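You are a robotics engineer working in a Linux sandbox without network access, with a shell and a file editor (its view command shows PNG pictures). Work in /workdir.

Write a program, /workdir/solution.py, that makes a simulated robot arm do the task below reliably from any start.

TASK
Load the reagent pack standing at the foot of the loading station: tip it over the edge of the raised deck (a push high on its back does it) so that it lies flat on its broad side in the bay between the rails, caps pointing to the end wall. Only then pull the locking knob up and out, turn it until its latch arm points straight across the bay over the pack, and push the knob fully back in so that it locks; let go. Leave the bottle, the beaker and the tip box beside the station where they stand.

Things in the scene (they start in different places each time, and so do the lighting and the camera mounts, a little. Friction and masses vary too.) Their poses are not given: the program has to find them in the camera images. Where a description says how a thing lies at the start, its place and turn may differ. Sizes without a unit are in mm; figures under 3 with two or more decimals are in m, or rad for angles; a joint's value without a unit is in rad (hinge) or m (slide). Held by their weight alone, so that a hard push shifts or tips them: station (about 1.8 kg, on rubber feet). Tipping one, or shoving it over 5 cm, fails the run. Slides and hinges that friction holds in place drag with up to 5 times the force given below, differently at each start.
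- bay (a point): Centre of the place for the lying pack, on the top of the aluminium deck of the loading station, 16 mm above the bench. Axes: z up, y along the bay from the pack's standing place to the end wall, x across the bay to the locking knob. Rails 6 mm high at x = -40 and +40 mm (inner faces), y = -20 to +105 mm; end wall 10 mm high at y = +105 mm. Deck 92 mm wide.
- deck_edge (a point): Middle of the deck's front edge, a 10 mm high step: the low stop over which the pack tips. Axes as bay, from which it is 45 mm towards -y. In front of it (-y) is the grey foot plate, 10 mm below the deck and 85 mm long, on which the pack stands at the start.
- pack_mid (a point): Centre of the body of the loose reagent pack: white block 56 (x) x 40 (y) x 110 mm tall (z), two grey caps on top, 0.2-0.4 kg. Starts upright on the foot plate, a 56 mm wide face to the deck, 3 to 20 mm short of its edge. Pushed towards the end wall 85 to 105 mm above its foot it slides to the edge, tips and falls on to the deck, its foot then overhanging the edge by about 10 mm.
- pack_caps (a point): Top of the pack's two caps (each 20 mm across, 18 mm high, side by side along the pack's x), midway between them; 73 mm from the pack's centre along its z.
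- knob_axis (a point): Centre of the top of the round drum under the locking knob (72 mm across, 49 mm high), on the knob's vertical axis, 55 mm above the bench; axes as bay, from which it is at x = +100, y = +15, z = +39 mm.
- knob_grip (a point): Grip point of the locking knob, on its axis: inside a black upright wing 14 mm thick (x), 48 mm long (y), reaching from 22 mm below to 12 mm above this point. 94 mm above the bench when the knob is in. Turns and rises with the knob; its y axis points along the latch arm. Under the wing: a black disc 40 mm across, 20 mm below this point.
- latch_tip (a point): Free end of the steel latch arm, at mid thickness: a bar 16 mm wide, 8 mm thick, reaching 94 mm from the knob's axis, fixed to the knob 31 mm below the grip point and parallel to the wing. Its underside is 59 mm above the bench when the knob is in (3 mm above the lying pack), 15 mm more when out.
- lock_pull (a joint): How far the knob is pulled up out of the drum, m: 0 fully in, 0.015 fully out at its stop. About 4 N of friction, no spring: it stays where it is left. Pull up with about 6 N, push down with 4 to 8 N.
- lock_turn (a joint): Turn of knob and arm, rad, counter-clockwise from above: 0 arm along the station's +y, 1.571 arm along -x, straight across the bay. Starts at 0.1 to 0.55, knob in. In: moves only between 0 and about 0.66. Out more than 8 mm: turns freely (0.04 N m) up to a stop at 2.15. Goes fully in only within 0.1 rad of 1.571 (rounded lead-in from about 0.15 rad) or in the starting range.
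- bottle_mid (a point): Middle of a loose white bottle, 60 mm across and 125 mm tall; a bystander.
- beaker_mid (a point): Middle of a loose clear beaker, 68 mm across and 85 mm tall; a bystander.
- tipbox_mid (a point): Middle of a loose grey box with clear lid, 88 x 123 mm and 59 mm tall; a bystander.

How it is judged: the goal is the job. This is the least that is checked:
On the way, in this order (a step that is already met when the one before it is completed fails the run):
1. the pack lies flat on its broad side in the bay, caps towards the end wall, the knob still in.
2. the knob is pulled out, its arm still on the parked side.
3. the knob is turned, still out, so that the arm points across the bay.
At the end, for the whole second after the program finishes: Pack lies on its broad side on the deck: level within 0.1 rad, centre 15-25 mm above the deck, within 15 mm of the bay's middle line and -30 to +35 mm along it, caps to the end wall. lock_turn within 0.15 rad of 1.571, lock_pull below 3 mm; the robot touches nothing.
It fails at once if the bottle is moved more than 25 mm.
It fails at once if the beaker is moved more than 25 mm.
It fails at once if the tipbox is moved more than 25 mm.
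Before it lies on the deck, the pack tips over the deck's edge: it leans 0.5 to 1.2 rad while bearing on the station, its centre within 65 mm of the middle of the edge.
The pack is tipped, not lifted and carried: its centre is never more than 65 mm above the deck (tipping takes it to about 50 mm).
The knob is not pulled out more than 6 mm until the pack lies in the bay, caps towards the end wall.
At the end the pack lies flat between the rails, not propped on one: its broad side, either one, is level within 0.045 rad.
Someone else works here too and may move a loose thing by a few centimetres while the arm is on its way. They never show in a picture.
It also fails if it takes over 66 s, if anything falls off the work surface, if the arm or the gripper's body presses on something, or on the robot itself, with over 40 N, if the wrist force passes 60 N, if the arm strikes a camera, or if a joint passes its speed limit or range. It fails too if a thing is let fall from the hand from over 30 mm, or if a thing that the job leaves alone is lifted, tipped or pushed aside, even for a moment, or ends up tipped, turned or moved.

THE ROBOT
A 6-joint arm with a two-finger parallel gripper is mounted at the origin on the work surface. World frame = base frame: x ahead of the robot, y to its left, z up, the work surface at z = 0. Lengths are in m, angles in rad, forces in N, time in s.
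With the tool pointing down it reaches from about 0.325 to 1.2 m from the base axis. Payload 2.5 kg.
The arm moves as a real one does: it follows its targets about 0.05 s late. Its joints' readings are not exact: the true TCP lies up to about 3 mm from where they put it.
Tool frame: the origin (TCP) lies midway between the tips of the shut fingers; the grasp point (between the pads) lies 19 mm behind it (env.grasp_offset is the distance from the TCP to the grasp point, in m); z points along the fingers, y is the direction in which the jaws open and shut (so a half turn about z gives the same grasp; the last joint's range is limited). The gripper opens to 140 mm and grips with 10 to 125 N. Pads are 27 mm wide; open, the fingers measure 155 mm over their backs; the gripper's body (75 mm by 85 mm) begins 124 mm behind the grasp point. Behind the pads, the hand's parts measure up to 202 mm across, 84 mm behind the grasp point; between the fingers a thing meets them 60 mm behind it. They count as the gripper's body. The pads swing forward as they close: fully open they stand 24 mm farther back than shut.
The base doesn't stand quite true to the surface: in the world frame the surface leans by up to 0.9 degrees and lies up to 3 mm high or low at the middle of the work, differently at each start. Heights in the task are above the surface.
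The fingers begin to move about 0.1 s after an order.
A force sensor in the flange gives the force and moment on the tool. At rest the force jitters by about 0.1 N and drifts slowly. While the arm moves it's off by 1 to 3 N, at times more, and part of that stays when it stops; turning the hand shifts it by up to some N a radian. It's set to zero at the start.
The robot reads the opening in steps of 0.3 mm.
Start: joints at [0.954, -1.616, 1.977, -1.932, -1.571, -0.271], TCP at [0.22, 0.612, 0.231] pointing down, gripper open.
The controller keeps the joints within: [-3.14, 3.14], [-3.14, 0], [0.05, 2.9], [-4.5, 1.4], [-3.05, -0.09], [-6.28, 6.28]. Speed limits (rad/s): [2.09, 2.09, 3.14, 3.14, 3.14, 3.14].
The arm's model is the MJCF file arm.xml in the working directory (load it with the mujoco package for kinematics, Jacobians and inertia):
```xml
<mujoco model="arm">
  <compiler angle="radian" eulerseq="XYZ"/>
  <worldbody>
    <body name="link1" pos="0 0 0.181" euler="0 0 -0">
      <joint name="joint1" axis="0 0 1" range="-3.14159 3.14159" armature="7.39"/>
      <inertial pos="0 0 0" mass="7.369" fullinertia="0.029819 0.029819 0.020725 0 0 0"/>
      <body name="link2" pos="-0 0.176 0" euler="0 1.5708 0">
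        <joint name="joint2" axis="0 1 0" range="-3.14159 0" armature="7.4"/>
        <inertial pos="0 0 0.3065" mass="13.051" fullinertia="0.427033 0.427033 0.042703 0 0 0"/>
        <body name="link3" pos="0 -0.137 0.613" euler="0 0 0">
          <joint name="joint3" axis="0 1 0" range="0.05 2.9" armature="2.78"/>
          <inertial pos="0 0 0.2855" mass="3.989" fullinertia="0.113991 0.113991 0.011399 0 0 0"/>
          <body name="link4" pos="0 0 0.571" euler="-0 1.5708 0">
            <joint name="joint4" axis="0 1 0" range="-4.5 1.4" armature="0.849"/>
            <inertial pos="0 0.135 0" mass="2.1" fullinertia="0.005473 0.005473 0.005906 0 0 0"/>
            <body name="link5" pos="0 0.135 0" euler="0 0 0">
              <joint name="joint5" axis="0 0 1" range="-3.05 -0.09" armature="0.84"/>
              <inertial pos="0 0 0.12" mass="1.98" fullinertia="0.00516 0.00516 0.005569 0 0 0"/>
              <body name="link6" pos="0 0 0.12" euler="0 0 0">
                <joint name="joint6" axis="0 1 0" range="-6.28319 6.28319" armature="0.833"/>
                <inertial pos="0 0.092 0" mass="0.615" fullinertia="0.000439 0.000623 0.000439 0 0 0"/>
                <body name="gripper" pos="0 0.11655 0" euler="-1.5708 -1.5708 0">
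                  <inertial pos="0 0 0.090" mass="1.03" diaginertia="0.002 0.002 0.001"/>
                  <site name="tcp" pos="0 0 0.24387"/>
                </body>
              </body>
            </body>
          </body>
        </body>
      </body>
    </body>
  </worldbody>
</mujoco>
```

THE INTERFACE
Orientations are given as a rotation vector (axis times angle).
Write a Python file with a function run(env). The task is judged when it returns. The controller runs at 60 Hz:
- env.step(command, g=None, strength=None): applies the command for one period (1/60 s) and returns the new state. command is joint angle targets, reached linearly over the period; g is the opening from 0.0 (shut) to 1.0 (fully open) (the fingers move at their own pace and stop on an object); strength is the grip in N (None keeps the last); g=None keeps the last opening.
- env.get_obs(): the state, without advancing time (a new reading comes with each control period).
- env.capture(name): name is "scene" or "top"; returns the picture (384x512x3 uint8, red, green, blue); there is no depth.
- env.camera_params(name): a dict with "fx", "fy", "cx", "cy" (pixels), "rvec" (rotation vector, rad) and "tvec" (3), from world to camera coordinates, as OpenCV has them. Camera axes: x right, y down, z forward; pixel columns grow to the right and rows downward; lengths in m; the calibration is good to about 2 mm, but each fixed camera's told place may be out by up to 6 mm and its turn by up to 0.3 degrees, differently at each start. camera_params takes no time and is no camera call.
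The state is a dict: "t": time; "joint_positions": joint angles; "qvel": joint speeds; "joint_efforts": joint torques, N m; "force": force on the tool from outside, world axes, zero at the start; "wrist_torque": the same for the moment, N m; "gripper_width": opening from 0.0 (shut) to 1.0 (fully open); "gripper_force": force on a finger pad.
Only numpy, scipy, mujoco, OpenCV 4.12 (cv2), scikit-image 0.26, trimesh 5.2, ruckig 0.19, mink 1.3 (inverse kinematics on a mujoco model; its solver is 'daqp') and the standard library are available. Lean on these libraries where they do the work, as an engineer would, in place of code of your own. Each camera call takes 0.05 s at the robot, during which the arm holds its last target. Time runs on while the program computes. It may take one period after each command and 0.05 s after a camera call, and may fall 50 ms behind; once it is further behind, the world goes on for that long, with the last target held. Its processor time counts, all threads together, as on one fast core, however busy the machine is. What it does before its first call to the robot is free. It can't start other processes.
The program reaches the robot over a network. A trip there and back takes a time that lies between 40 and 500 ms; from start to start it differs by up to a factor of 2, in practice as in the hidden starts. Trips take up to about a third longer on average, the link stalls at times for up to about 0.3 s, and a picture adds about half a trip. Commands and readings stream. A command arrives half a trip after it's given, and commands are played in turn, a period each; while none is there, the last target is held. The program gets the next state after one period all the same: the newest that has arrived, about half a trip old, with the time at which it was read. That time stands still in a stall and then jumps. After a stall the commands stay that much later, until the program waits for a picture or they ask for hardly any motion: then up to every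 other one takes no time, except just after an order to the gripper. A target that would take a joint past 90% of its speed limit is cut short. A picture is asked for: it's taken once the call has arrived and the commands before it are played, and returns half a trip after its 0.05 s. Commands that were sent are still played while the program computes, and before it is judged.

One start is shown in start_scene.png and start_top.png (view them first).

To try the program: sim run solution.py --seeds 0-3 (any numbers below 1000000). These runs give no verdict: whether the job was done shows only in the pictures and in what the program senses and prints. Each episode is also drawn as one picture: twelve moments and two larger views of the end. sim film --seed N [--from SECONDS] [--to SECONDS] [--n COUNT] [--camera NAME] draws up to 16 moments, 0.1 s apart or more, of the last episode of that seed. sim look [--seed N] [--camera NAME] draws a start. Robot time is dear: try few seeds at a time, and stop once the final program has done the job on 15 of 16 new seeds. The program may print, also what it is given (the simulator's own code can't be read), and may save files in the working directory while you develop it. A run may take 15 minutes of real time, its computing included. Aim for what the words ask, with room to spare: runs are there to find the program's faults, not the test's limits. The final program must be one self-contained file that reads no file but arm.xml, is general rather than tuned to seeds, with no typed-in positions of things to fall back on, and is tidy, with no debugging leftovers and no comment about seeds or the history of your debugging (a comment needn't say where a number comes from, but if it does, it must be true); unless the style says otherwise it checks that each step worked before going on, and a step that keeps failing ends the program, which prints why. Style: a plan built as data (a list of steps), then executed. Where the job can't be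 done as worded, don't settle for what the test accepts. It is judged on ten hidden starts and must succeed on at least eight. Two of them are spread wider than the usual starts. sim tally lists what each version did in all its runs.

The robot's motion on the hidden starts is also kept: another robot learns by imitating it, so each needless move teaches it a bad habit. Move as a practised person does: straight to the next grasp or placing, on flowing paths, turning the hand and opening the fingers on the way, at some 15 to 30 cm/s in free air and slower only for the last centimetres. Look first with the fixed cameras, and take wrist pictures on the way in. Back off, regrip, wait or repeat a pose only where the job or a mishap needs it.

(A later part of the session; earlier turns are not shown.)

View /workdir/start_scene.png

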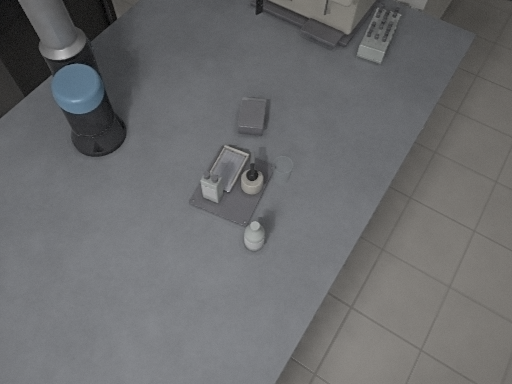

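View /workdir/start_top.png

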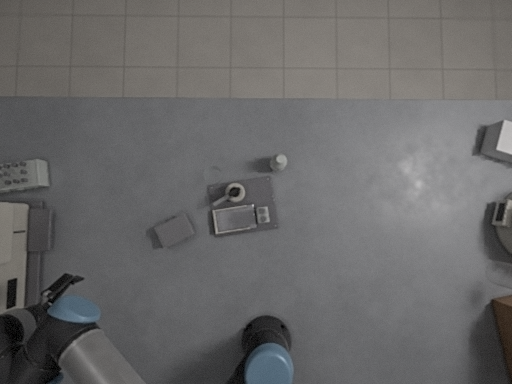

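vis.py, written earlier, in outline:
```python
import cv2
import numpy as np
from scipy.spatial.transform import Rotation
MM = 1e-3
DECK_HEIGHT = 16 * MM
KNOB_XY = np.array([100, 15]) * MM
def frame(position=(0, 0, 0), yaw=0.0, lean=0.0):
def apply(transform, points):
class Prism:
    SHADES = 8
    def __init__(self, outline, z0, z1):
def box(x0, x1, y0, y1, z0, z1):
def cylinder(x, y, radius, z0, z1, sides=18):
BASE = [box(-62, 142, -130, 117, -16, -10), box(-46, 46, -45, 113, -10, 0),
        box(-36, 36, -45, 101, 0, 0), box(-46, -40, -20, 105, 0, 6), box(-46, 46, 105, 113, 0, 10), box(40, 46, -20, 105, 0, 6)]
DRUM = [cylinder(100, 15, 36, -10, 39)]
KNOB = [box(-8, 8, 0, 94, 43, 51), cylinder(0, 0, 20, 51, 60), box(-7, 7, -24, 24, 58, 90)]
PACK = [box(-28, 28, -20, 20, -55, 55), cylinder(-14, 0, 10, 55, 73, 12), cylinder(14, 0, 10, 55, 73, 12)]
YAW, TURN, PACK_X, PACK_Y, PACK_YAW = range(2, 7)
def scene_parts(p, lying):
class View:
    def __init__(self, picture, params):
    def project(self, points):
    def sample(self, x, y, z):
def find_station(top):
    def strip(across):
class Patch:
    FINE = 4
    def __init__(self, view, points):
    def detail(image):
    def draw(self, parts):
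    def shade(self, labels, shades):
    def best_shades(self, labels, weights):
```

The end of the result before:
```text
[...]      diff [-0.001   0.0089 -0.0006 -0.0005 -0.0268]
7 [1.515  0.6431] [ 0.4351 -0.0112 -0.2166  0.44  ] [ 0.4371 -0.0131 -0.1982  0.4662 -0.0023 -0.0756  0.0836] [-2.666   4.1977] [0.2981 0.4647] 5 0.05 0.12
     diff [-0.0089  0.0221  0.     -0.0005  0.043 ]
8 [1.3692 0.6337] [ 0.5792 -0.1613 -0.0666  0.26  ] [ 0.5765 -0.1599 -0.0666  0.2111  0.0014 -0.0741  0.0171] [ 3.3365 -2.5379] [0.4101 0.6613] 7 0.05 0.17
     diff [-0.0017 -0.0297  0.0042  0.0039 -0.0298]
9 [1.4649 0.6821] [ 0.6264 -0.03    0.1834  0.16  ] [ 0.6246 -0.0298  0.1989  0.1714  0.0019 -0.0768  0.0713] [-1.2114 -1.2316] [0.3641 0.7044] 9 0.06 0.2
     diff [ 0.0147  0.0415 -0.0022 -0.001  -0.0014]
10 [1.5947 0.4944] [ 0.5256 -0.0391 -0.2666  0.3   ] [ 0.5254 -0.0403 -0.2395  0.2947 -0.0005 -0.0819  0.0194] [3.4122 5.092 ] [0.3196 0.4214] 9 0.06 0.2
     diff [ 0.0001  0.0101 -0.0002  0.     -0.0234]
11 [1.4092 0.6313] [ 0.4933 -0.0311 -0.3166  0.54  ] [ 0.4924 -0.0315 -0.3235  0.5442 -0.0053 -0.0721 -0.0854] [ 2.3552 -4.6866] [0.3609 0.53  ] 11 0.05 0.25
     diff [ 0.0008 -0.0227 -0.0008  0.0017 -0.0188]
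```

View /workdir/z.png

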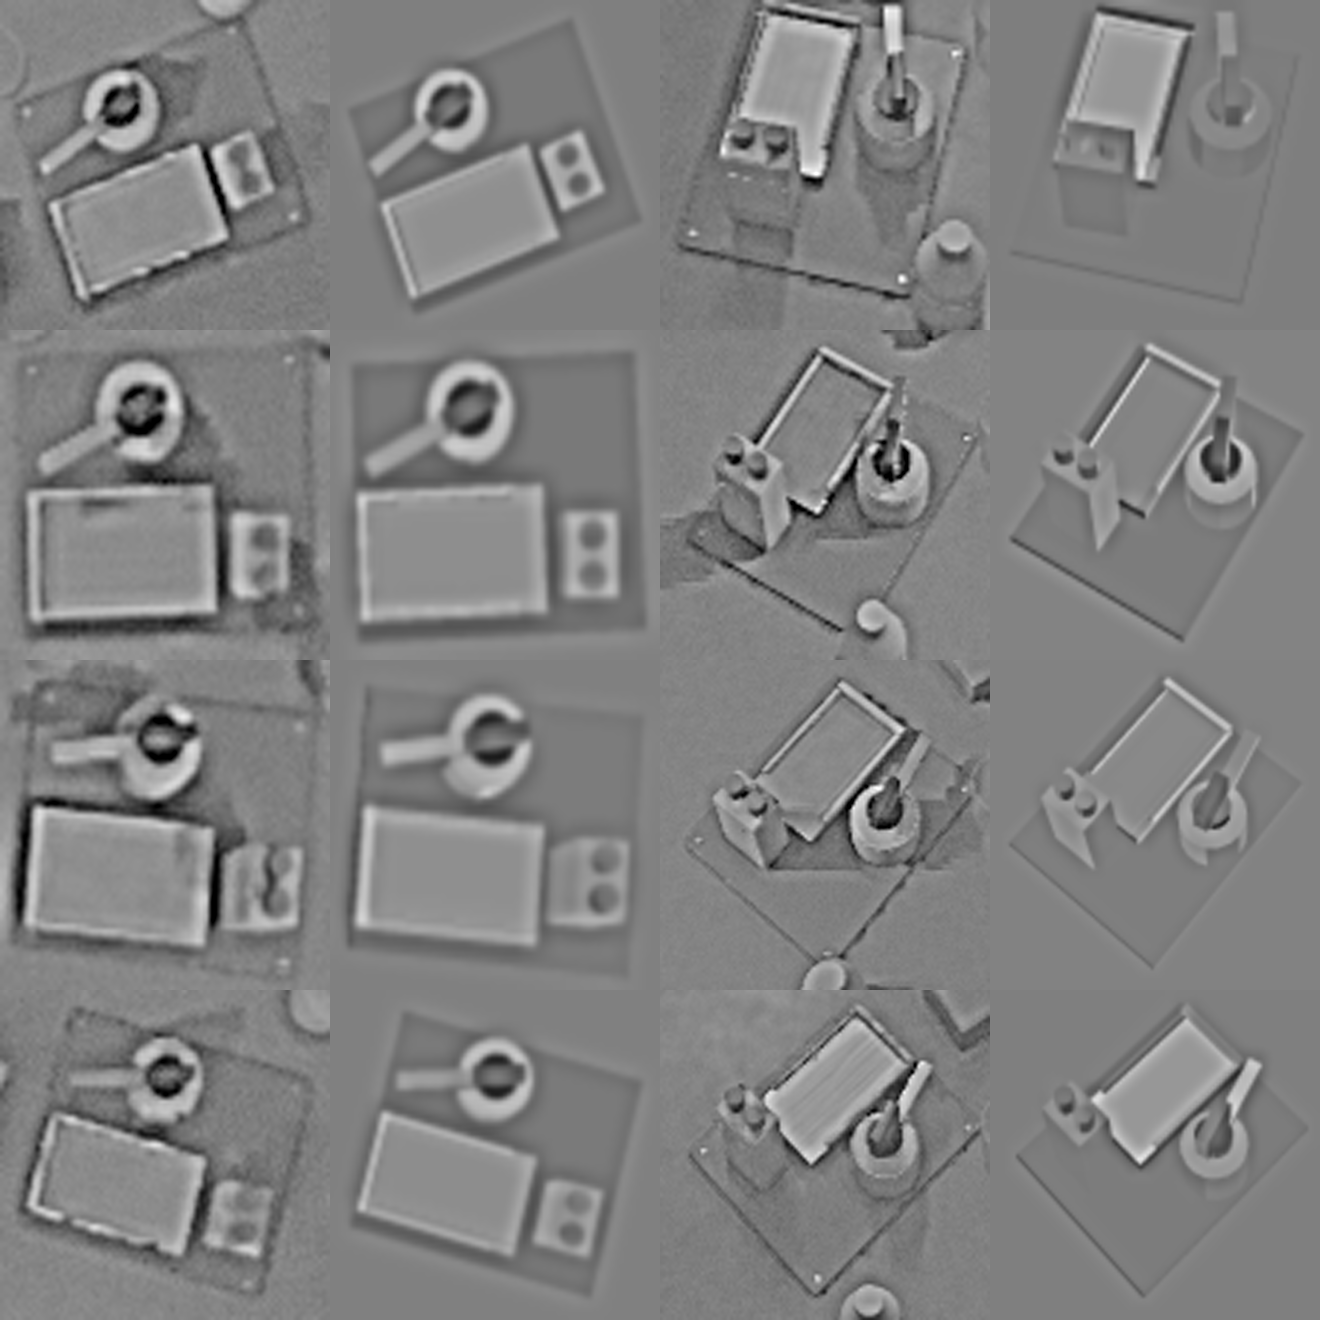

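```bash
cd /workdir; cp vis.py exp.py; cat >> exp.py <<'E'

import mujoco, pickle
from scipy.interpolate import BSpline
DT=1/60
class Arm:
    def __init__(s, env):
        s.m=mujoco.MjModel.from_xml_path('arm.xml'); s.d=mujoco.MjData(s.m); s.env=env
        s.obs=env.get_obs(); s.q=np.array(s.obs['joint_positions']); s.log=[]; s.tag=''
        p,R=s.fk(s.q); yaw=np.arctan2(R[1,1],R[0,1]); print('yaw',yaw)
        yaw=(yaw+np.pi/2)%np.pi-np.pi/2
        s.R0=np.round(frame(yaw=yaw)[:3,:3].T@R); s.pose=np.r_[p,yaw,0]
    def fk(s,q):
        s.d.qpos[:]=q; mujoco.mj_kinematics(s.m,s.d); return s.d.site_xpos[0].copy(), s.d.site_xmat[0].reshape(3,3).copy()
    def step(s,pose,g=None,st=None):
        R=frame((0,0,0),pose[3],pose[4])[:3,:3]@s.R0; J=np.zeros((6,6))
        for _ in range(2):
            p,r=s.fk(s.q); mujoco.mj_comPos(s.m,s.d); mujoco.mj_jacSite(s.m,s.d,J[:3],J[3:],0)
            s.q=s.q+np.linalg.solve(J,np.r_[pose[:3]-p,Rotation.from_matrix(R@r.T).as_rotvec()])
        s.pose=np.array(pose); s.obs=s.env.step(s.q,None if g is None else g/.14,st)
        s.tcp,r=s.fk(s.obs['joint_positions']); r=r@s.R0.T
        s.log.append((s.tag,s.pose,np.r_[s.tcp,np.arctan2(r[1,0],r[0,0])],s.obs))
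    def move(s,pts,T,g=None):
        pts=np.array([s.pose]+pts);k=min(3,len(pts)-1)
        b=BSpline(np.r_[[0]*k,np.linspace(0,1,len(pts)-k+1),[1]*k],pts,k)
        u=np.linspace(0,1,200);L=np.r_[0,np.cumsum(np.linalg.norm(np.diff(b(u),axis=0)*[1,1,1,.1,.1],axis=1))]
        for t in np.linspace(0,1,int(T*60)+1)[1:]:
            s.step(b(np.interp(L[-1]*t**3*(10-15*t+6*t*t),L,u)),g)
    def hold(s,T,g=None,st=None):
        for _ in range(int(T*60)): s.step(s.pose,g,st)
def run(env):
    a=Arm(env);pics=[]
    def look():
        d={}
        for n in('top','scene'): d[n]=env.capture(n);d[n+'_p']=env.camera_params(n)
        d['pose']=a.pose;d['q']=a.q;pics.append(d);return d
    d=look()
    V=[View(d[n],d[n+'_p']) for n in('top','scene')];V[0].blur=.7;V[1].blur=.5
    p,sc=find_station(V[0]);p=np.r_[p,0,-.076,0]
    S=frame((p[0],p[1],.016),p[2])
    pts=apply(S,np.array([(-75,-145,-16),(155,-145,-16),(155,130,-16),(-75,130,-16),(-50,-110,120),(-50,-40,120),(100,120,60)])*MM)
    v,m,it=fit([Patch(v,pts) for v in V],lambda p:scene_parts(p,False),[p,p],np.array([.0015,.0015,.015,.03,.0015,.0015,.05]),2,8)
    p=v.mean(0);S=frame((p[0],p[1],.016),p[2]);print(p)
    P=lambda x,y,z,t=0,l=0:np.r_[apply(S,np.array([x,y,z])*MM),p[2]+t,l]
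    px,py=p[4:6]*1e3
    try:
        a.tag='go';a.move([P(px-20,py+100,200,0,.2),P(px,py-70,185,0,.25),P(px,py-80,105,0,.25)],4,.022)
        look()
        a.tag='push';a.move([P(px,py-60,80,0,.25),P(px,py-35,80,0,.25),P(px,-45,80,0,.25)],2.2)
        a.hold(.3);look()
        a.tag='knob';a.move([P(60,-10,130,p[3]*.7,.1),P(100,15,130,p[3]),P(100,15,100,p[3]),P(100,15,67,p[3])],1.8,.04)
        a.hold(.3);a.tag='close';a.hold(1,0,10);a.tag='firm';a.hold(.6,0,50)
        a.tag='pull';a.move([P(100,15,83,p[3])],1.5);a.hold(.4);look()
        a.tag='turn';a.move([P(100,15,82,np.pi/2)],2);a.hold(.4)
        a.tag='in';a.move([P(100,15,66.7,np.pi/2)],1.5);a.hold(.4)
        a.tag='open';a.hold(.6,.045);a.move([P(100,15,140,np.pi/2)],.8);look()
    finally:
        name='/workdir/data/e%06d.pkl'%(int(abs(d['top_p']['tvec'][0])*1e9)%1000000);print(name)
        pickle.dump((a.log,pics,v),open(name,'wb'))
E
sim run exp.py --seeds 0-2
cat > pl.py <<'E'
import pickle,sys,numpy as np
np.set_printoptions(precision=2,suppress=True,linewidth=200,floatmode='fixed')
log,pics,v=pickle.load(open(sys.argv[1],'rb'))
r=[l for l in log if l[0]=='close'][0][1][:4]
for i,(tag,c,m,o) in enumerate(log):
    if i%(30 if tag in('go','knob') else 16 if tag in('push','turn') else 8)==0: print(tag,'%.2f'%o['t'],(c[:4]-r)[2:]*[1e3,1],(m-r)*[1e3,1e3,1e3,1],o['force'],o['wrist_torque'],'%.1f %.1f'%(o['gripper_width']*140,o['gripper_force']))
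E
python pl.py data/e788857.pkl
```

```text
seed 0: ran (20.71 s, 0.26 s of it while the program computed)
  peaks (forces smoothed over 0.04 s; joint_speed as a share of its limit): {'wrist_N': 27.16, 'joint_speed': 0.47}
  printed:
    yaw -0.345759250821291
    [ 0.48329152  0.06422912  0.34834917  0.27967697  0.00468033 -0.07594822
      0.04542636]
    /workdir/data/e788857.pkl
seed 1: ran (20.6 s, 0.25 s of it while the program computed)
  peaks (forces smoothed over 0.04 s; joint_speed as a share of its limit): {'wrist_N': 18.63, 'joint_speed': 0.48}
  printed:
    yaw -0.3458008079596721
    [ 0.41726838  0.11554273  0.21980467  0.1787106   0.00165831 -0.07620744
      0.0758211 ]
    /workdir/data/e301788.pkl
seed 2: ran (21.27 s, 0.27 s of it while the program computed)
  peaks (forces smoothed over 0.04 s; joint_speed as a share of its limit): {'wrist_N': 29.0, 'joint_speed': 0.54}
  printed:
    yaw -0.3457870626558972
    [ 0.58787342 -0.08504946 -0.29065453  0.30367954 -0.00145293 -0.07666938
     -0.0770641 ]
    /workdir/data/e161695.pkl
seed 0 drawn, picture: /workdir/pics/film_15_0.png
seed 1 drawn, picture: /workdir/pics/film_15_1.png
seed 2 drawn, picture: /workdir/pics/film_15_2.png
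3 run
go 0.50 [148.19  -0.97] [-351.81  499.08  148.21   -0.97] [ 0.02 -0.07  0.02] [0.01 0.01 0.01] 139.9 0.0
go 1.00 [147.82  -0.96] [-349.56  493.97  148.02   -0.97] [-0.05  0.95 -0.66] [0.07 0.03 0.00] 50.9 0.0
go 1.50 [145.87  -0.87] [-327.91  446.38  146.63   -0.91] [-0.51  2.10 -0.06] [0.06 0.08 0.01] 21.9 0.0
go 2.00 [141.56  -0.72] [-278.05  336.92  143.12   -0.77] [-1.42  0.71  0.56] [-0.06  0.10  0.01] 21.9 0.0
go 2.50 [133.80  -0.53] [-206.73  181.53  136.60   -0.59] [-3.11  0.47  0.00] [-0.23  0.08  0.01] 21.9 0.0
go 3.00 [119.53  -0.38] [-130.02   16.11  124.66   -0.42] [-3.98 -2.35  1.69] [-0.43  0.01  0.01] 21.9 0.0
go 3.50 [91.64 -0.30] [ -66.70 -118.31  101.68   -0.31] [-2.47  0.12  0.23] [-0.55 -0.08  0.03] 21.9 0.0
go 4.00 [49.31 -0.28] [ -34.53 -185.92   60.18   -0.28] [-4.26 -0.10  1.10] [-0.61 -0.11  0.03] 21.9 0.0
push 4.78 [38.00 -0.28] [ -31.25 -193.22   37.99   -0.28] [-3.64 -0.63  1.47] [-0.56 -0.07  0.04] 21.9 0.0
push 5.04 [36.41 -0.28] [ -31.33 -192.85   37.56   -0.28] [-3.70 -1.02  1.47] [-0.56 -0.06  0.04] 21.9 0.0
push 5.30 [29.20 -0.28] [ -32.71 -189.00   32.92   -0.28] [-2.87 -1.09  1.20] [-0.57 -0.09  0.03] 21.9 0.0
push 5.57 [19.53 -0.28] [ -37.04 -177.20   23.24   -0.28] [-3.73 -1.67  1.77] [-0.59 -0.09  0.04] 21.9 0.0
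push 5.83 [14.49 -0.28] [ -44.75 -156.09   15.88   -0.28] [-2.93 -1.47  0.73] [-0.59 -0.10  0.01] 21.9 0.0
push 6.11 [13.20 -0.28] [ -53.97 -130.54   13.49   -0.28] [-3.18 -0.72  1.59] [-0.59 -0.07  0.04] 21.9 0.1
push 6.37 [13.01 -0.28] [ -61.72 -109.26   13.06   -0.28] [-3.66 -1.11  1.00] [-0.55 -0.08  0.04] 21.9 0.0
push 6.64 [13.00 -0.28] [-67.09 -94.53  13.01  -0.28] [-3.20 -0.84  1.34] [-0.53 -0.05  0.03] 21.9 0.0
push 6.91 [13.00 -0.28] [-68.99 -89.24  13.01  -0.28] [-3.84 -0.33  1.16] [-0.54 -0.07  0.04] 21.9 0.0
push 7.18 [13.00 -0.28] [-69.10 -88.93  13.01  -0.28] [-3.71 -0.58  1.06] [-0.57 -0.08  0.03] 21.9 0.0
knob 7.53 [13.00 -0.28] [-69.10 -88.93  13.01  -0.28] [-3.55 -0.62  1.01] [-0.57 -0.09  0.02] 21.9 0.0
knob 8.03 [27.78 -0.22] [-62.08 -79.82  21.57  -0.25] [-4.07 -1.25 -0.38] [-0.60 -0.03  0.03] 40.1 0.0
knob 8.52 [58.57 -0.04] [-24.35 -31.50  56.63  -0.08] [-5.42 -0.56  0.83] [-0.25  0.06  0.01] 40.1 0.0
knob 9.02 [ 5.42 -0.00] [-0.17  0.04 19.42 -0.00] [-4.85 -1.47  0.36] [-0.03  0.16 -0.00] 40.1 0.0
knob 9.53 [0.00 0.00] [-0.01 -0.02 -0.04 -0.00] [-4.34 -1.27  0.13] [-0.05  0.15 -0.00] 40.1 0.0
close 9.69 [0.00 0.00] [ 0.02 -0.03  0.01 -0.00] [-4.38 -1.08  0.21] [-0.04  0.15 -0.00] 40.1 0.0
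close 9.82 [0.00 0.00] [ 0.00 -0.00  0.01  0.00] [-4.42 -1.45  0.02] [-0.05  0.15 -0.01] 28.0 0.0
close 9.96 [0.00 0.00] [-0.39 -0.60  0.10 -0.00] [-13.85  -7.16  11.09] [-2.18  3.44 -0.22] 13.8 10.2
close 10.08 [0.00 0.00] [-0.28 -0.52  0.15 -0.00] [-14.93  -8.31  12.00] [-2.60  3.85 -0.22] 13.8 10.5
close 10.22 [0.00 0.00] [-0.31 -0.55  0.09 -0.00] [-15.05  -8.34  12.22] [-2.60  3.84 -0.21] 13.8 10.5
close 10.37 [0.00 0.00] [-0.28 -0.51  0.11 -0.00] [-15.23  -8.44  12.22] [-2.61  3.84 -0.20] 13.8 10.5
close 10.49 [0.00 0.00] [-0.28 -0.53  0.11 -0.00] [-15.14  -8.68  11.98] [-2.60  3.83 -0.20] 13.8 10.5
firm 10.63 [0.00 0.00] [-0.29 -0.53  0.11 -0.00] [-14.99  -8.54  12.32] [-2.61  3.84 -0.22] 13.8 10.5
firm 10.76 [0.00 0.00] [-0.23 -0.49  0.24 -0.00] [-17.13  -8.40  15.92] [-2.50  4.58 -0.22] 11.8 54.5
firm 10.89 [0.00 0.00] [-0.22 -0.49  0.26 -0.00] [-16.98  -8.28  16.14] [-2.50  4.58 -0.22] 11.8 54.5
firm 11.03 [0.00 0.00] [-0.21 -0.52  0.26 -0.00] [-17.06  -8.07  15.92] [-2.51  4.56 -0.21] 11.8 54.5
firm 11.16 [0.00 0.00] [-0.22 -0.51  0.24 -0.00] [-17.14  -8.22  15.91] [-2.51  4.57 -0.24] 11.8 54.5
pull 11.28 [0.03 0.00] [-0.22 -0.51  0.26 -0.00] [-16.86  -8.33  15.72] [-2.50  4.57 -0.23] 11.8 54.5
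pull 11.42 [0.38 0.00] [-0.25 -0.50  0.30 -0.00] [-16.19  -8.59  13.62] [-2.51  4.25 -0.22] 11.8 54.3
pull 11.56 [1.39 0.00] [-0.43 -0.48  0.50 -0.00] [-11.14  -8.75   2.72] [-2.62  2.36 -0.19] 11.8 53.1
pull 11.69 [ 3.10 -0.00] [-0.89 -0.15  0.95 -0.00] [ -4.03  -2.91 -13.28] [-0.42 -0.31 -0.11] 11.8 51.4
pull 11.82 [5.39 0.00] [-0.96 -0.04  2.63 -0.00] [ -3.55  -3.28 -13.55] [-0.59 -0.43 -0.10] 11.8 51.4
pull 11.96 [8.00 0.00] [-1.00 -0.01  4.84 -0.00] [ -2.71  -3.36 -14.20] [-0.64 -0.45 -0.09] 11.8 51.4
pull 12.09 [10.61  0.00] [-0.99 -0.04  7.48 -0.00] [ -3.05  -3.28 -14.09] [-0.71 -0.40 -0.10] 11.8 51.4
pull 12.22 [12.90  0.00] [-1.01 -0.01 10.04 -0.00] [ -3.89  -3.17 -13.85] [-0.71 -0.33 -0.10] 11.8 51.4
pull 12.36 [14.61  0.00] [-1.00 -0.03 12.23 -0.00] [ -3.68  -3.05 -14.22] [-0.75 -0.31 -0.10] 11.8 51.4
pull 12.48 [15.62  0.00] [-0.99 -0.05 13.78 -0.00] [ -3.94  -3.21 -13.65] [-0.78 -0.29 -0.10] 11.8 51.4
pull 12.62 [15.97  0.00] [-0.98 -0.04 14.70 -0.00] [ -3.69  -3.40 -13.63] [-0.78 -0.30 -0.09] 11.8 51.4
pull 12.75 [16.00  0.00] [-0.98 -0.03 15.01 -0.00] [ -3.73  -3.25 -13.75] [-0.69 -0.38 -0.09] 11.8 51.4
pull 12.89 [16.00  0.00] [-0.97 -0.04 15.02 -0.00] [ -3.60  -3.19 -13.70] [-0.69 -0.38 -0.08] 11.8 51.5
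pull 13.03 [16.00  0.00] [-0.99 -0.03 15.00 -0.00] [ -3.56  -3.29 -13.79] [-0.69 -0.38 -0.09] 11.8 51.5
turn 13.53 [15.99  0.01] [-0.96 -0.01 15.02  0.00] [ -3.53  -3.19 -13.57] [-0.68 -0.36 -0.11] 11.8 51.5
turn 13.80 [15.92  0.10] [-1.02 -0.05 14.99  0.05] [ -5.87  -4.64 -11.18] [-0.90  0.28 -0.21] 11.8 51.7
turn 14.07 [15.75  0.32] [-1.11 -0.24 14.91  0.22] [-10.64  -6.15  -5.38] [-1.77  2.02 -0.25] 11.8 52.3
turn 14.33 [15.52  0.63] [-1.03 -0.29 14.86  0.49] [-12.48  -8.84  -2.19] [-2.00  2.48 -0.26] 11.8 52.6
turn 14.60 [15.28  0.94] [-0.83 -0.40 14.80  0.81] [-12.54 -11.44  -0.62] [-2.52  2.42 -0.27] 11.8 52.9
turn 14.87 [15.09  1.17] [-0.60 -0.53 14.78  1.09] [-11.72 -14.77  -0.76] [-2.94  2.03 -0.28] 11.8 52.9
turn 15.14 [15.01  1.28] [-0.43 -0.59 14.76  1.25] [-10.90 -15.33   0.32] [-3.13  1.71 -0.28] 11.8 53.0
turn 15.40 [15.00  1.29] [-0.41 -0.61 14.76  1.29] [ -9.79 -16.12   0.38] [-3.19  1.64 -0.27] 11.8 53.0
turn 15.66 [15.00  1.29] [-0.38 -0.62 14.78  1.29] [ -9.72 -16.10   0.07] [-3.17  1.64 -0.29] 11.8 53.0
in 15.80 [14.99  1.29] [-0.39 -0.62 14.75  1.29] [ -9.87 -16.09   0.24] [-3.18  1.64 -0.26] 11.8 53.0
in 15.93 [14.77  1.29] [-0.34 -0.61 14.77  1.29] [ -9.89 -15.97   1.31] [-3.17  1.75 -0.27] 11.8 53.1
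in 16.07 [13.98  1.29] [-0.22 -0.62 14.60  1.29] [-14.16 -15.83  10.41] [-3.09  3.25 -0.28] 11.8 54.0
in 16.20 [12.50  1.29] [-0.16 -0.62 13.86  1.29] [-14.77 -16.01  10.13] [-3.09  3.49 -0.28] 11.8 54.0
in 16.33 [10.43  1.29] [-0.17 -0.62 12.25  1.29] [-14.88 -15.72  10.98] [-3.04  3.51 -0.27] 11.8 54.0
in 16.40 [7.99 1.29] [-0.16 -0.62 11.21  1.29] [-15.44 -15.95  10.99] [-3.03  3.50 -0.28] 11.8 54.0
in 16.60 [5.46 1.29] [-0.15 -0.61  8.99  1.29] [-15.11 -15.56  11.17] [-2.98  3.63 -0.28] 11.8 54.0
in 16.73 [3.17 1.29] [-0.19 -0.59  6.42  1.29] [-14.60 -14.70  11.05] [-2.93  3.44 -0.29] 11.8 54.0
in 16.87 [1.37 1.29] [-0.21 -0.59  4.03  1.29] [-14.19 -15.17  10.87] [-2.88  3.41 -0.29] 11.8 54.0
in 17.00 [0.24 1.29] [-0.19 -0.57  2.06  1.29] [-14.33 -15.40  10.93] [-2.86  3.38 -0.27] 11.8 54.0
in 17.13 [-0.24  1.29] [-0.21 -0.55  0.68  1.29] [-14.29 -14.92  11.40] [-2.83  3.38 -0.27] 11.8 54.0
in 17.27 [-0.30  1.29] [-0.06 -0.57  0.24  1.29] [-19.14 -14.68  21.16] [-2.72  5.16 -0.28] 11.8 55.1
in 17.40 [-0.30  1.29] [-0.02 -0.57  0.24  1.29] [-20.12 -14.90  21.96] [-2.75  5.41 -0.28] 11.8 55.2
in 17.53 [-0.30  1.29] [ 0.02 -0.58  0.26  1.29] [-19.68 -14.86  21.36] [-2.75  5.36 -0.27] 11.8 55.2
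open 17.67 [-0.30  1.29] [ 0.02 -0.57  0.28  1.29] [-19.77 -15.04  21.73] [-2.73  5.35 -0.29] 11.8 55.2
open 17.80 [-0.30  1.29] [ 0.02 -0.56  0.26  1.29] [-19.72 -14.58  21.54] [-2.74  5.36 -0.27] 11.8 55.2
open 17.93 [-0.30  1.29] [-0.02 -0.03 -0.24  1.29] [-5.28 -7.22  0.38] [-0.26  0.18 -0.06] 38.4 0.0
open 18.07 [-0.30  1.29] [ 0.01  0.00 -0.28  1.29] [-5.17 -7.38  0.31] [-0.25  0.18 -0.07] 45.2 0.0
open 18.20 [-0.30  1.29] [ 0.01 -0.00 -0.28  1.29] [-5.25 -7.30  0.09] [-0.26  0.18 -0.06] 45.2 0.0
open 18.33 [0.40 1.29] [ 0.03 -0.01 -0.28  1.29] [-5.13 -7.56  0.10] [-0.25  0.17 -0.06] 45.2 0.0
open 18.38 [8.99 1.29] [-0.02  0.02 -0.23  1.29] [-5.28 -7.17  0.11] [-0.26  0.18 -0.06] 45.2 0.0
open 18.60 [27.85  1.29] [-0.33  0.03  4.13  1.29] [-6.28 -6.69 -1.76] [-0.24  0.18 -0.05] 45.2 0.0
open 18.73 [50.26  1.29] [-0.34  0.02 19.33  1.29] [-5.45 -7.08 -0.75] [-0.23  0.20 -0.06] 45.2 0.0
open 18.87 [66.93  1.29] [-0.05 -0.01 41.71  1.29] [-5.80 -5.98 -1.02] [-0.26  0.16 -0.07] 45.2 0.0
open 19.00 [72.84  1.29] [ 0.24 -0.02 61.88  1.29] [-5.82 -8.42  0.14] [-0.25  0.17 -0.04] 45.2 0.0
```

View /workdir/pics/film_15_0.png

```bash
cd /workdir; for f in 301788 161695; do python pl.py data/e$f.pkl | grep -v -e ^go -e ^push | awk 'NR%2==1'; done
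cat > pm.py <<'E'
import pickle,sys
from vis import *
R=[]
for f in sys.argv[1:]:
    log,pics,v=pickle.load(open(f,'rb'))
    for n in('top','scene'):
        r=[]
        for d in pics:
            c=View(d[n],d[n+'_p']).project(np.r_[v[0,0]+.04,v[0,1]-.02,.05]).astype(int)
            r.append(cv2.resize(d[n][c[1]-60:c[1]+60,c[0]-65:c[0]+65,::-1],None,fx=3,fy=3,interpolation=2))
        R.append(np.hstack(r))
cv2.imwrite('z.png',cv2.convertScaleAbs(np.vstack(R),alpha=1.3))
E
python pm.py data/e788857.pkl data/e301788.pkl data/e161695.pkl
```

View /workdir/z.png

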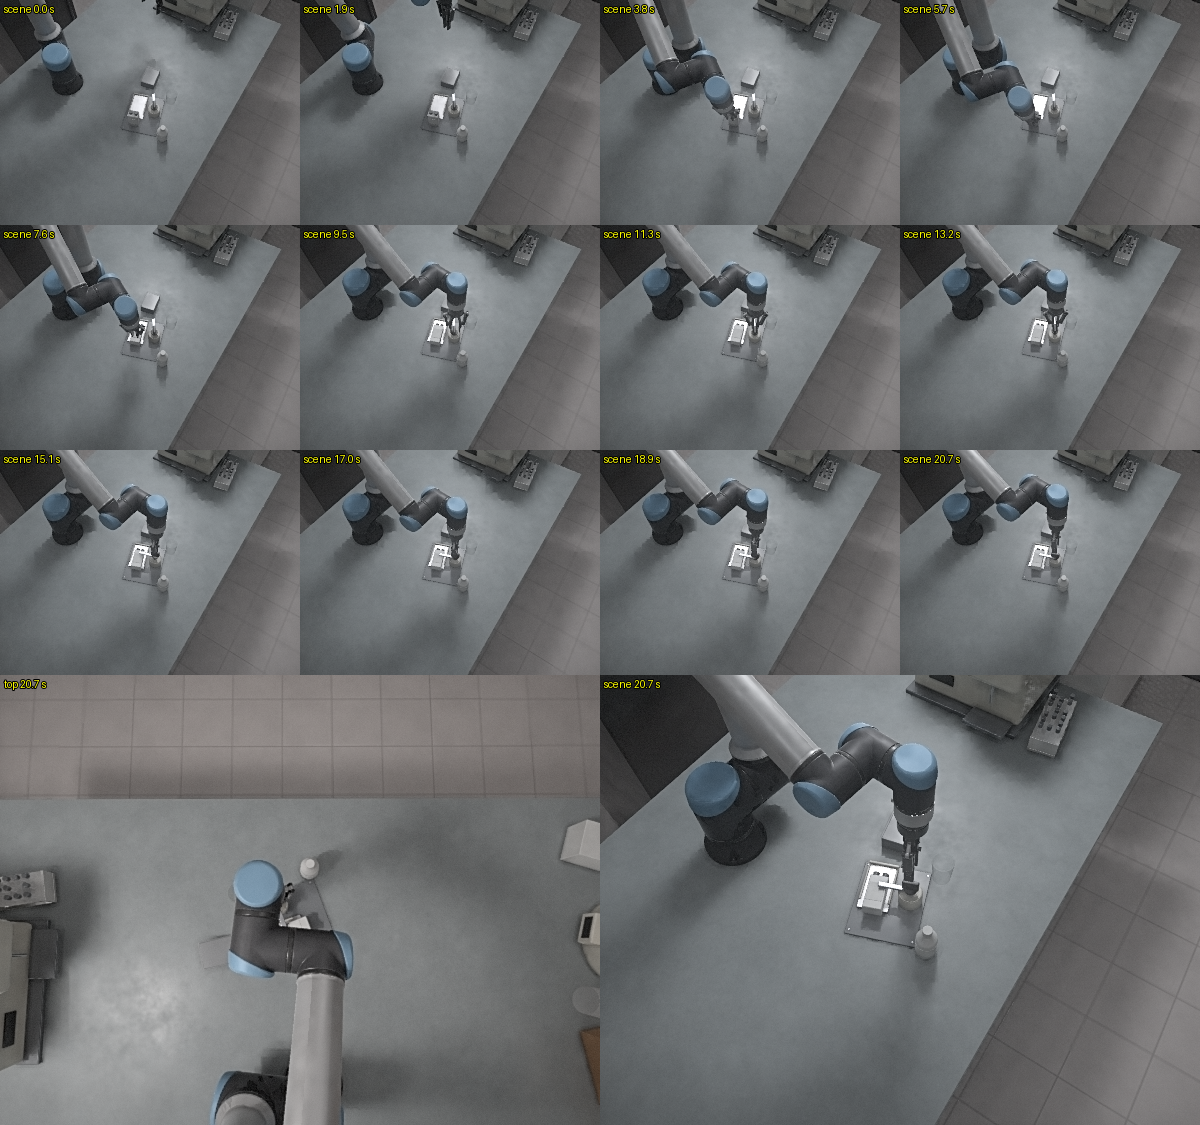

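```text
knob 7.48 [13.00 -0.18] [-82.88 -80.01  12.99  -0.18] [ 1.61  0.96 -0.49] [-0.58 -0.12 -0.03] 21.9 0.0
knob 8.47 [58.62 -0.02] [-28.76 -28.37  56.53  -0.05] [ 1.40  1.33 -0.47] [-0.23 -0.06 -0.01] 40.1 0.0
knob 9.47 [0.00 0.00] [ 0.00 -0.00 -0.02  0.00] [1.31 2.32 0.62] [ 0.03 -0.00 -0.02] 40.1 0.0
close 9.78 [0.00 0.00] [ 0.02  0.00  0.00 -0.00] [1.25 2.47 0.47] [ 0.02 -0.00 -0.02] 28.0 0.0
close 10.04 [0.00 0.00] [ 0.23  0.08  0.13 -0.00] [ 3.87  3.70 -0.44] [ 0.56 -0.76  0.00] 13.5 12.5
close 10.32 [0.00 0.00] [0.24 0.09 0.16 0.00] [ 3.78  3.86 -0.37] [ 0.55 -0.77 -0.01] 13.5 12.5
firm 10.58 [0.00 0.00] [0.24 0.10 0.15 0.00] [ 3.83  3.78 -0.36] [ 0.55 -0.75 -0.00] 13.5 12.5
firm 10.84 [0.00 0.00] [0.31 0.09 0.26 0.00] [2.21 3.95 2.73] [ 0.59 -0.23 -0.02] 11.5 54.7
firm 11.12 [0.00 0.00] [0.34 0.11 0.27 0.00] [2.21 3.99 2.85] [ 0.58 -0.23 -0.02] 11.5 54.7
pull 11.38 [0.38 0.00] [0.26 0.12 0.27 0.00] [3.52 3.91 0.37] [ 0.54 -0.63 -0.01] 11.5 54.4
pull 11.65 [ 3.10 -0.00] [-0.21  0.05  1.49 -0.00] [ 6.21  2.72 -9.52] [ 0.28 -1.61  0.01] 11.5 53.5
pull 11.92 [8.00 0.00] [-0.22  0.04  5.82  0.00] [ 6.06  3.00 -9.77] [ 0.26 -1.60  0.01] 11.5 53.5
pull 12.18 [12.90 -0.00] [-0.19  0.05 10.88  0.00] [ 6.10  2.92 -9.82] [ 0.27 -1.65  0.02] 11.5 53.5
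pull 12.44 [15.62  0.00] [-0.17  0.05 14.60  0.00] [ 6.51  2.69 -9.29] [ 0.30 -1.69  0.02] 11.5 53.5
pull 12.72 [16.00  0.00] [-0.21  0.04 15.65 -0.00] [ 6.24  3.08 -9.44] [ 0.29 -1.74  0.02] 11.5 53.4
pull 12.98 [16.00  0.00] [-0.17  0.05 15.67 -0.00] [ 6.51  3.11 -9.67] [ 0.29 -1.77  0.02] 11.5 53.4
turn 13.78 [15.92  0.11] [-0.51  0.01 15.49  0.06] [ 0.35  1.60 -4.01] [-0.32  0.72 -0.22] 11.5 54.0
turn 14.31 [15.52  0.67] [-0.72 -0.51 15.27  0.55] [-8.11 -4.25  6.38] [-3.07  3.58 -0.38] 11.5 55.0
turn 14.83 [15.09  1.26] [-0.08 -0.77 15.18  1.17] [-3.36 -4.62  4.31] [-3.85  1.35 -0.38] 11.5 54.9
turn 15.37 [15.00  1.39] [ 0.24 -0.78 15.22  1.39] [-1.74 -4.55  3.05] [-3.76  0.48 -0.37] 11.5 54.8
in 15.78 [14.99  1.39] [ 0.19 -0.77 15.18  1.39] [-1.67 -4.28  2.82] [-3.75  0.50 -0.38] 11.5 54.8
in 16.03 [13.98  1.39] [ 0.28 -0.78 14.94  1.39] [-4.17 -4.57  6.30] [-3.80  1.16 -0.36] 11.5 55.1
in 16.31 [10.43  1.39] [ 0.25 -0.79 12.23  1.39] [-3.92 -4.14  6.93] [-3.81  1.25 -0.38] 11.5 55.2
in 16.57 [5.46 1.39] [ 0.23 -0.78  7.66  1.39] [-4.54 -4.54  6.91] [-3.84  1.35 -0.37] 11.5 55.2
in 16.83 [1.37 1.39] [ 0.17 -0.79  3.05  1.39] [-4.23 -4.52  6.49] [-3.86  1.40 -0.37] 11.5 55.2
in 17.11 [-0.24  1.39] [ 0.13 -0.80  0.27  1.39] [-4.47 -4.70  7.13] [-3.85  1.41 -0.37] 11.5 55.1
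in 17.37 [-0.30  1.39] [ 0.27 -0.80  0.15  1.39] [-7.73 -4.86 13.51] [-3.93  2.68 -0.37] 11.5 55.8
open 17.63 [-0.30  1.39] [ 0.27 -0.80  0.14  1.39] [-7.80 -4.63 13.57] [-3.94  2.67 -0.37] 11.5 55.8
open 17.91 [-0.30  1.39] [ 0.01 -0.05 -0.27  1.39] [-0.63  6.00  0.63] [ 0.04  0.03 -0.09] 42.1 0.0
open 18.18 [-0.30  1.39] [-0.00  0.02 -0.30  1.39] [-0.78  5.81  0.46] [ 0.04  0.02 -0.10] 45.2 0.0
open 18.43 [8.99 1.39] [-0.15 -0.01  1.54  1.39] [-0.77  5.80 -0.87] [ 0.01 -0.01 -0.10] 45.2 0.0
open 18.69 [50.26  1.39] [-0.19 -0.01 31.61  1.39] [-0.27  5.17 -0.03] [ 0.03 -0.00 -0.09] 45.2 0.0
open 18.98 [72.84  1.39] [ 0.31  0.02 70.17  1.39] [-0.74  6.44  0.74] [ 0.02  0.00 -0.10] 45.2 0.0
knob 7.89 [13.00 -0.30] [-114.42  -28.41   12.96   -0.30] [-0.40 -0.61 -0.19] [-0.56  0.16 -0.00] 21.9 0.0
knob 8.89 [58.85 -0.04] [-44.79 -11.96  54.55  -0.10] [-0.73 -0.35  0.62] [-0.26  0.04 -0.00] 40.1 0.0
knob 9.90 [0.00 0.00] [-0.02  0.03 -0.04  0.00] [0.12 0.45 0.57] [-0.01 -0.01  0.01] 40.1 0.0
close 10.19 [0.00 0.00] [ 0.01 -0.02  0.01 -0.00] [0.12 0.31 0.45] [-0.00 -0.02  0.00] 34.0 0.0
close 10.47 [0.00 0.00] [-0.46 -0.18  0.25 -0.00] [-12.77   0.30  14.00] [-0.10  4.70 -0.22] 15.2 9.8
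close 10.72 [0.00 0.00] [-0.46 -0.20  0.24 -0.00] [-12.70   0.60  14.15] [-0.06  4.73 -0.23] 15.2 9.8
firm 11.00 [0.00 0.00] [-0.46 -0.19  0.25 -0.00] [-12.79   0.55  14.23] [-0.06  4.73 -0.23] 15.2 9.8
firm 11.27 [0.00 0.00] [-0.54 -0.25  0.39 -0.00] [-16.65   0.57  20.18] [-0.01  6.31 -0.23] 11.5 53.7
firm 11.53 [0.00 0.00] [-0.53 -0.26  0.39 -0.00] [-16.79   0.74  20.08] [-0.01  6.33 -0.20] 11.5 53.7
pull 11.79 [0.38 0.00] [-0.54 -0.26  0.45 -0.00] [-16.45   0.82  19.48] [-0.03  6.21 -0.21] 11.5 53.7
pull 12.07 [3.10 0.00] [-1.02 -0.03  0.91 -0.00] [-7.25 -2.25 -3.70] [-0.94  2.80 -0.16] 11.5 51.3
pull 12.33 [8.00 0.00] [-1.09  0.33  4.16 -0.00] [  0.34  -1.14 -13.87] [-0.47  0.01 -0.08] 11.5 50.4
pull 12.59 [12.90  0.00] [-1.12  0.31  9.17 -0.00] [ -0.52  -1.80 -14.30] [-0.57  0.10 -0.08] 11.5 50.4
pull 12.87 [15.62  0.00] [-1.08  0.32 13.37 -0.00] [ -0.87  -0.92 -13.27] [-0.57  0.14 -0.07] 11.5 50.4
pull 13.13 [16.00  0.00] [-1.11  0.32 14.76 -0.00] [ -0.37  -1.31 -13.76] [-0.55  0.03 -0.09] 11.5 50.4
pull 13.38 [16.00  0.00] [-1.09  0.33 14.79 -0.00] [ -0.41  -1.53 -13.65] [-0.56  0.02 -0.08] 11.5 50.4
turn 14.25 [15.92  0.10] [-1.13  0.30 14.74  0.04] [ -2.07  -1.05 -11.80] [-0.54  0.76 -0.19] 11.5 50.9
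turn 14.78 [15.52  0.61] [-1.21  0.20 14.65  0.45] [-7.46  0.41 -4.16] [-0.39  2.41 -0.21] 11.5 51.7
turn 15.30 [15.09  1.15] [-0.85 -0.15 14.60  1.03] [-7.49 -2.28 -1.59] [-1.44  2.29 -0.20] 11.5 52.0
turn 15.86 [15.00  1.27] [-0.70 -0.35 14.55  1.27] [-6.75 -3.60 -1.76] [-1.91  1.94 -0.19] 11.5 52.0
in 16.25 [14.99  1.27] [-0.70 -0.34 14.57  1.27] [-6.72 -3.49 -1.90] [-1.91  1.93 -0.18] 11.5 52.0
in 16.52 [13.98  1.27] [-0.60 -0.41 14.45  1.27] [-9.10 -2.65  4.64] [-1.53  2.88 -0.19] 11.5 52.5
in 16.78 [10.43  1.27] [-0.44 -0.41 12.60  1.27] [-12.76  -1.91  10.56] [-1.03  4.09 -0.19] 11.5 53.1
in 17.04 [5.46 1.27] [-0.42 -0.40 10.49  1.27] [-12.80  -1.43  11.43] [-0.89  4.28 -0.20] 11.5 53.1
in 17.31 [1.37 1.27] [-0.43 -0.38  5.51  1.27] [-11.84  -1.05  11.16] [-0.88  3.97 -0.18] 11.5 53.1
in 17.58 [-0.24  1.27] [-0.44 -0.34  1.37  1.27] [-11.49  -1.13  11.02] [-0.79  3.88 -0.20] 11.5 53.1
in 17.85 [-0.30  1.27] [-0.19 -0.42  0.45  1.27] [-17.75   1.21  24.01] [ 0.07  6.18 -0.20] 11.5 54.3
open 18.11 [-0.30  1.27] [-0.23 -0.38  0.43  1.27] [-17.57   1.25  23.08] [ 0.01  6.04 -0.19] 11.5 54.3
open 18.39 [-0.30  1.27] [-0.01 -0.04 -0.20  1.27] [-0.77  1.69  0.11] [-0.01 -0.00  0.02] 40.1 0.0
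open 18.65 [-0.30  1.27] [ 0.00  0.02 -0.32  1.27] [-0.73  1.73  0.37] [-0.01 -0.02  0.02] 45.2 0.0
open 18.92 [8.99 1.27] [-0.14  0.06  0.53  1.27] [-0.77  1.74 -0.72] [-0.01 -0.02  0.01] 45.2 0.0
open 19.19 [50.26  1.27] [ 0.19 -0.07 13.30  1.27] [-0.15  1.55 -0.91] [-0.02 -0.09  0.02] 45.2 0.0
open 19.45 [72.84  1.27] [ 0.05 -0.01 50.00  1.27] [-0.76  2.08 -0.55] [-0.02 -0.01  0.01] 45.2 0.0
```

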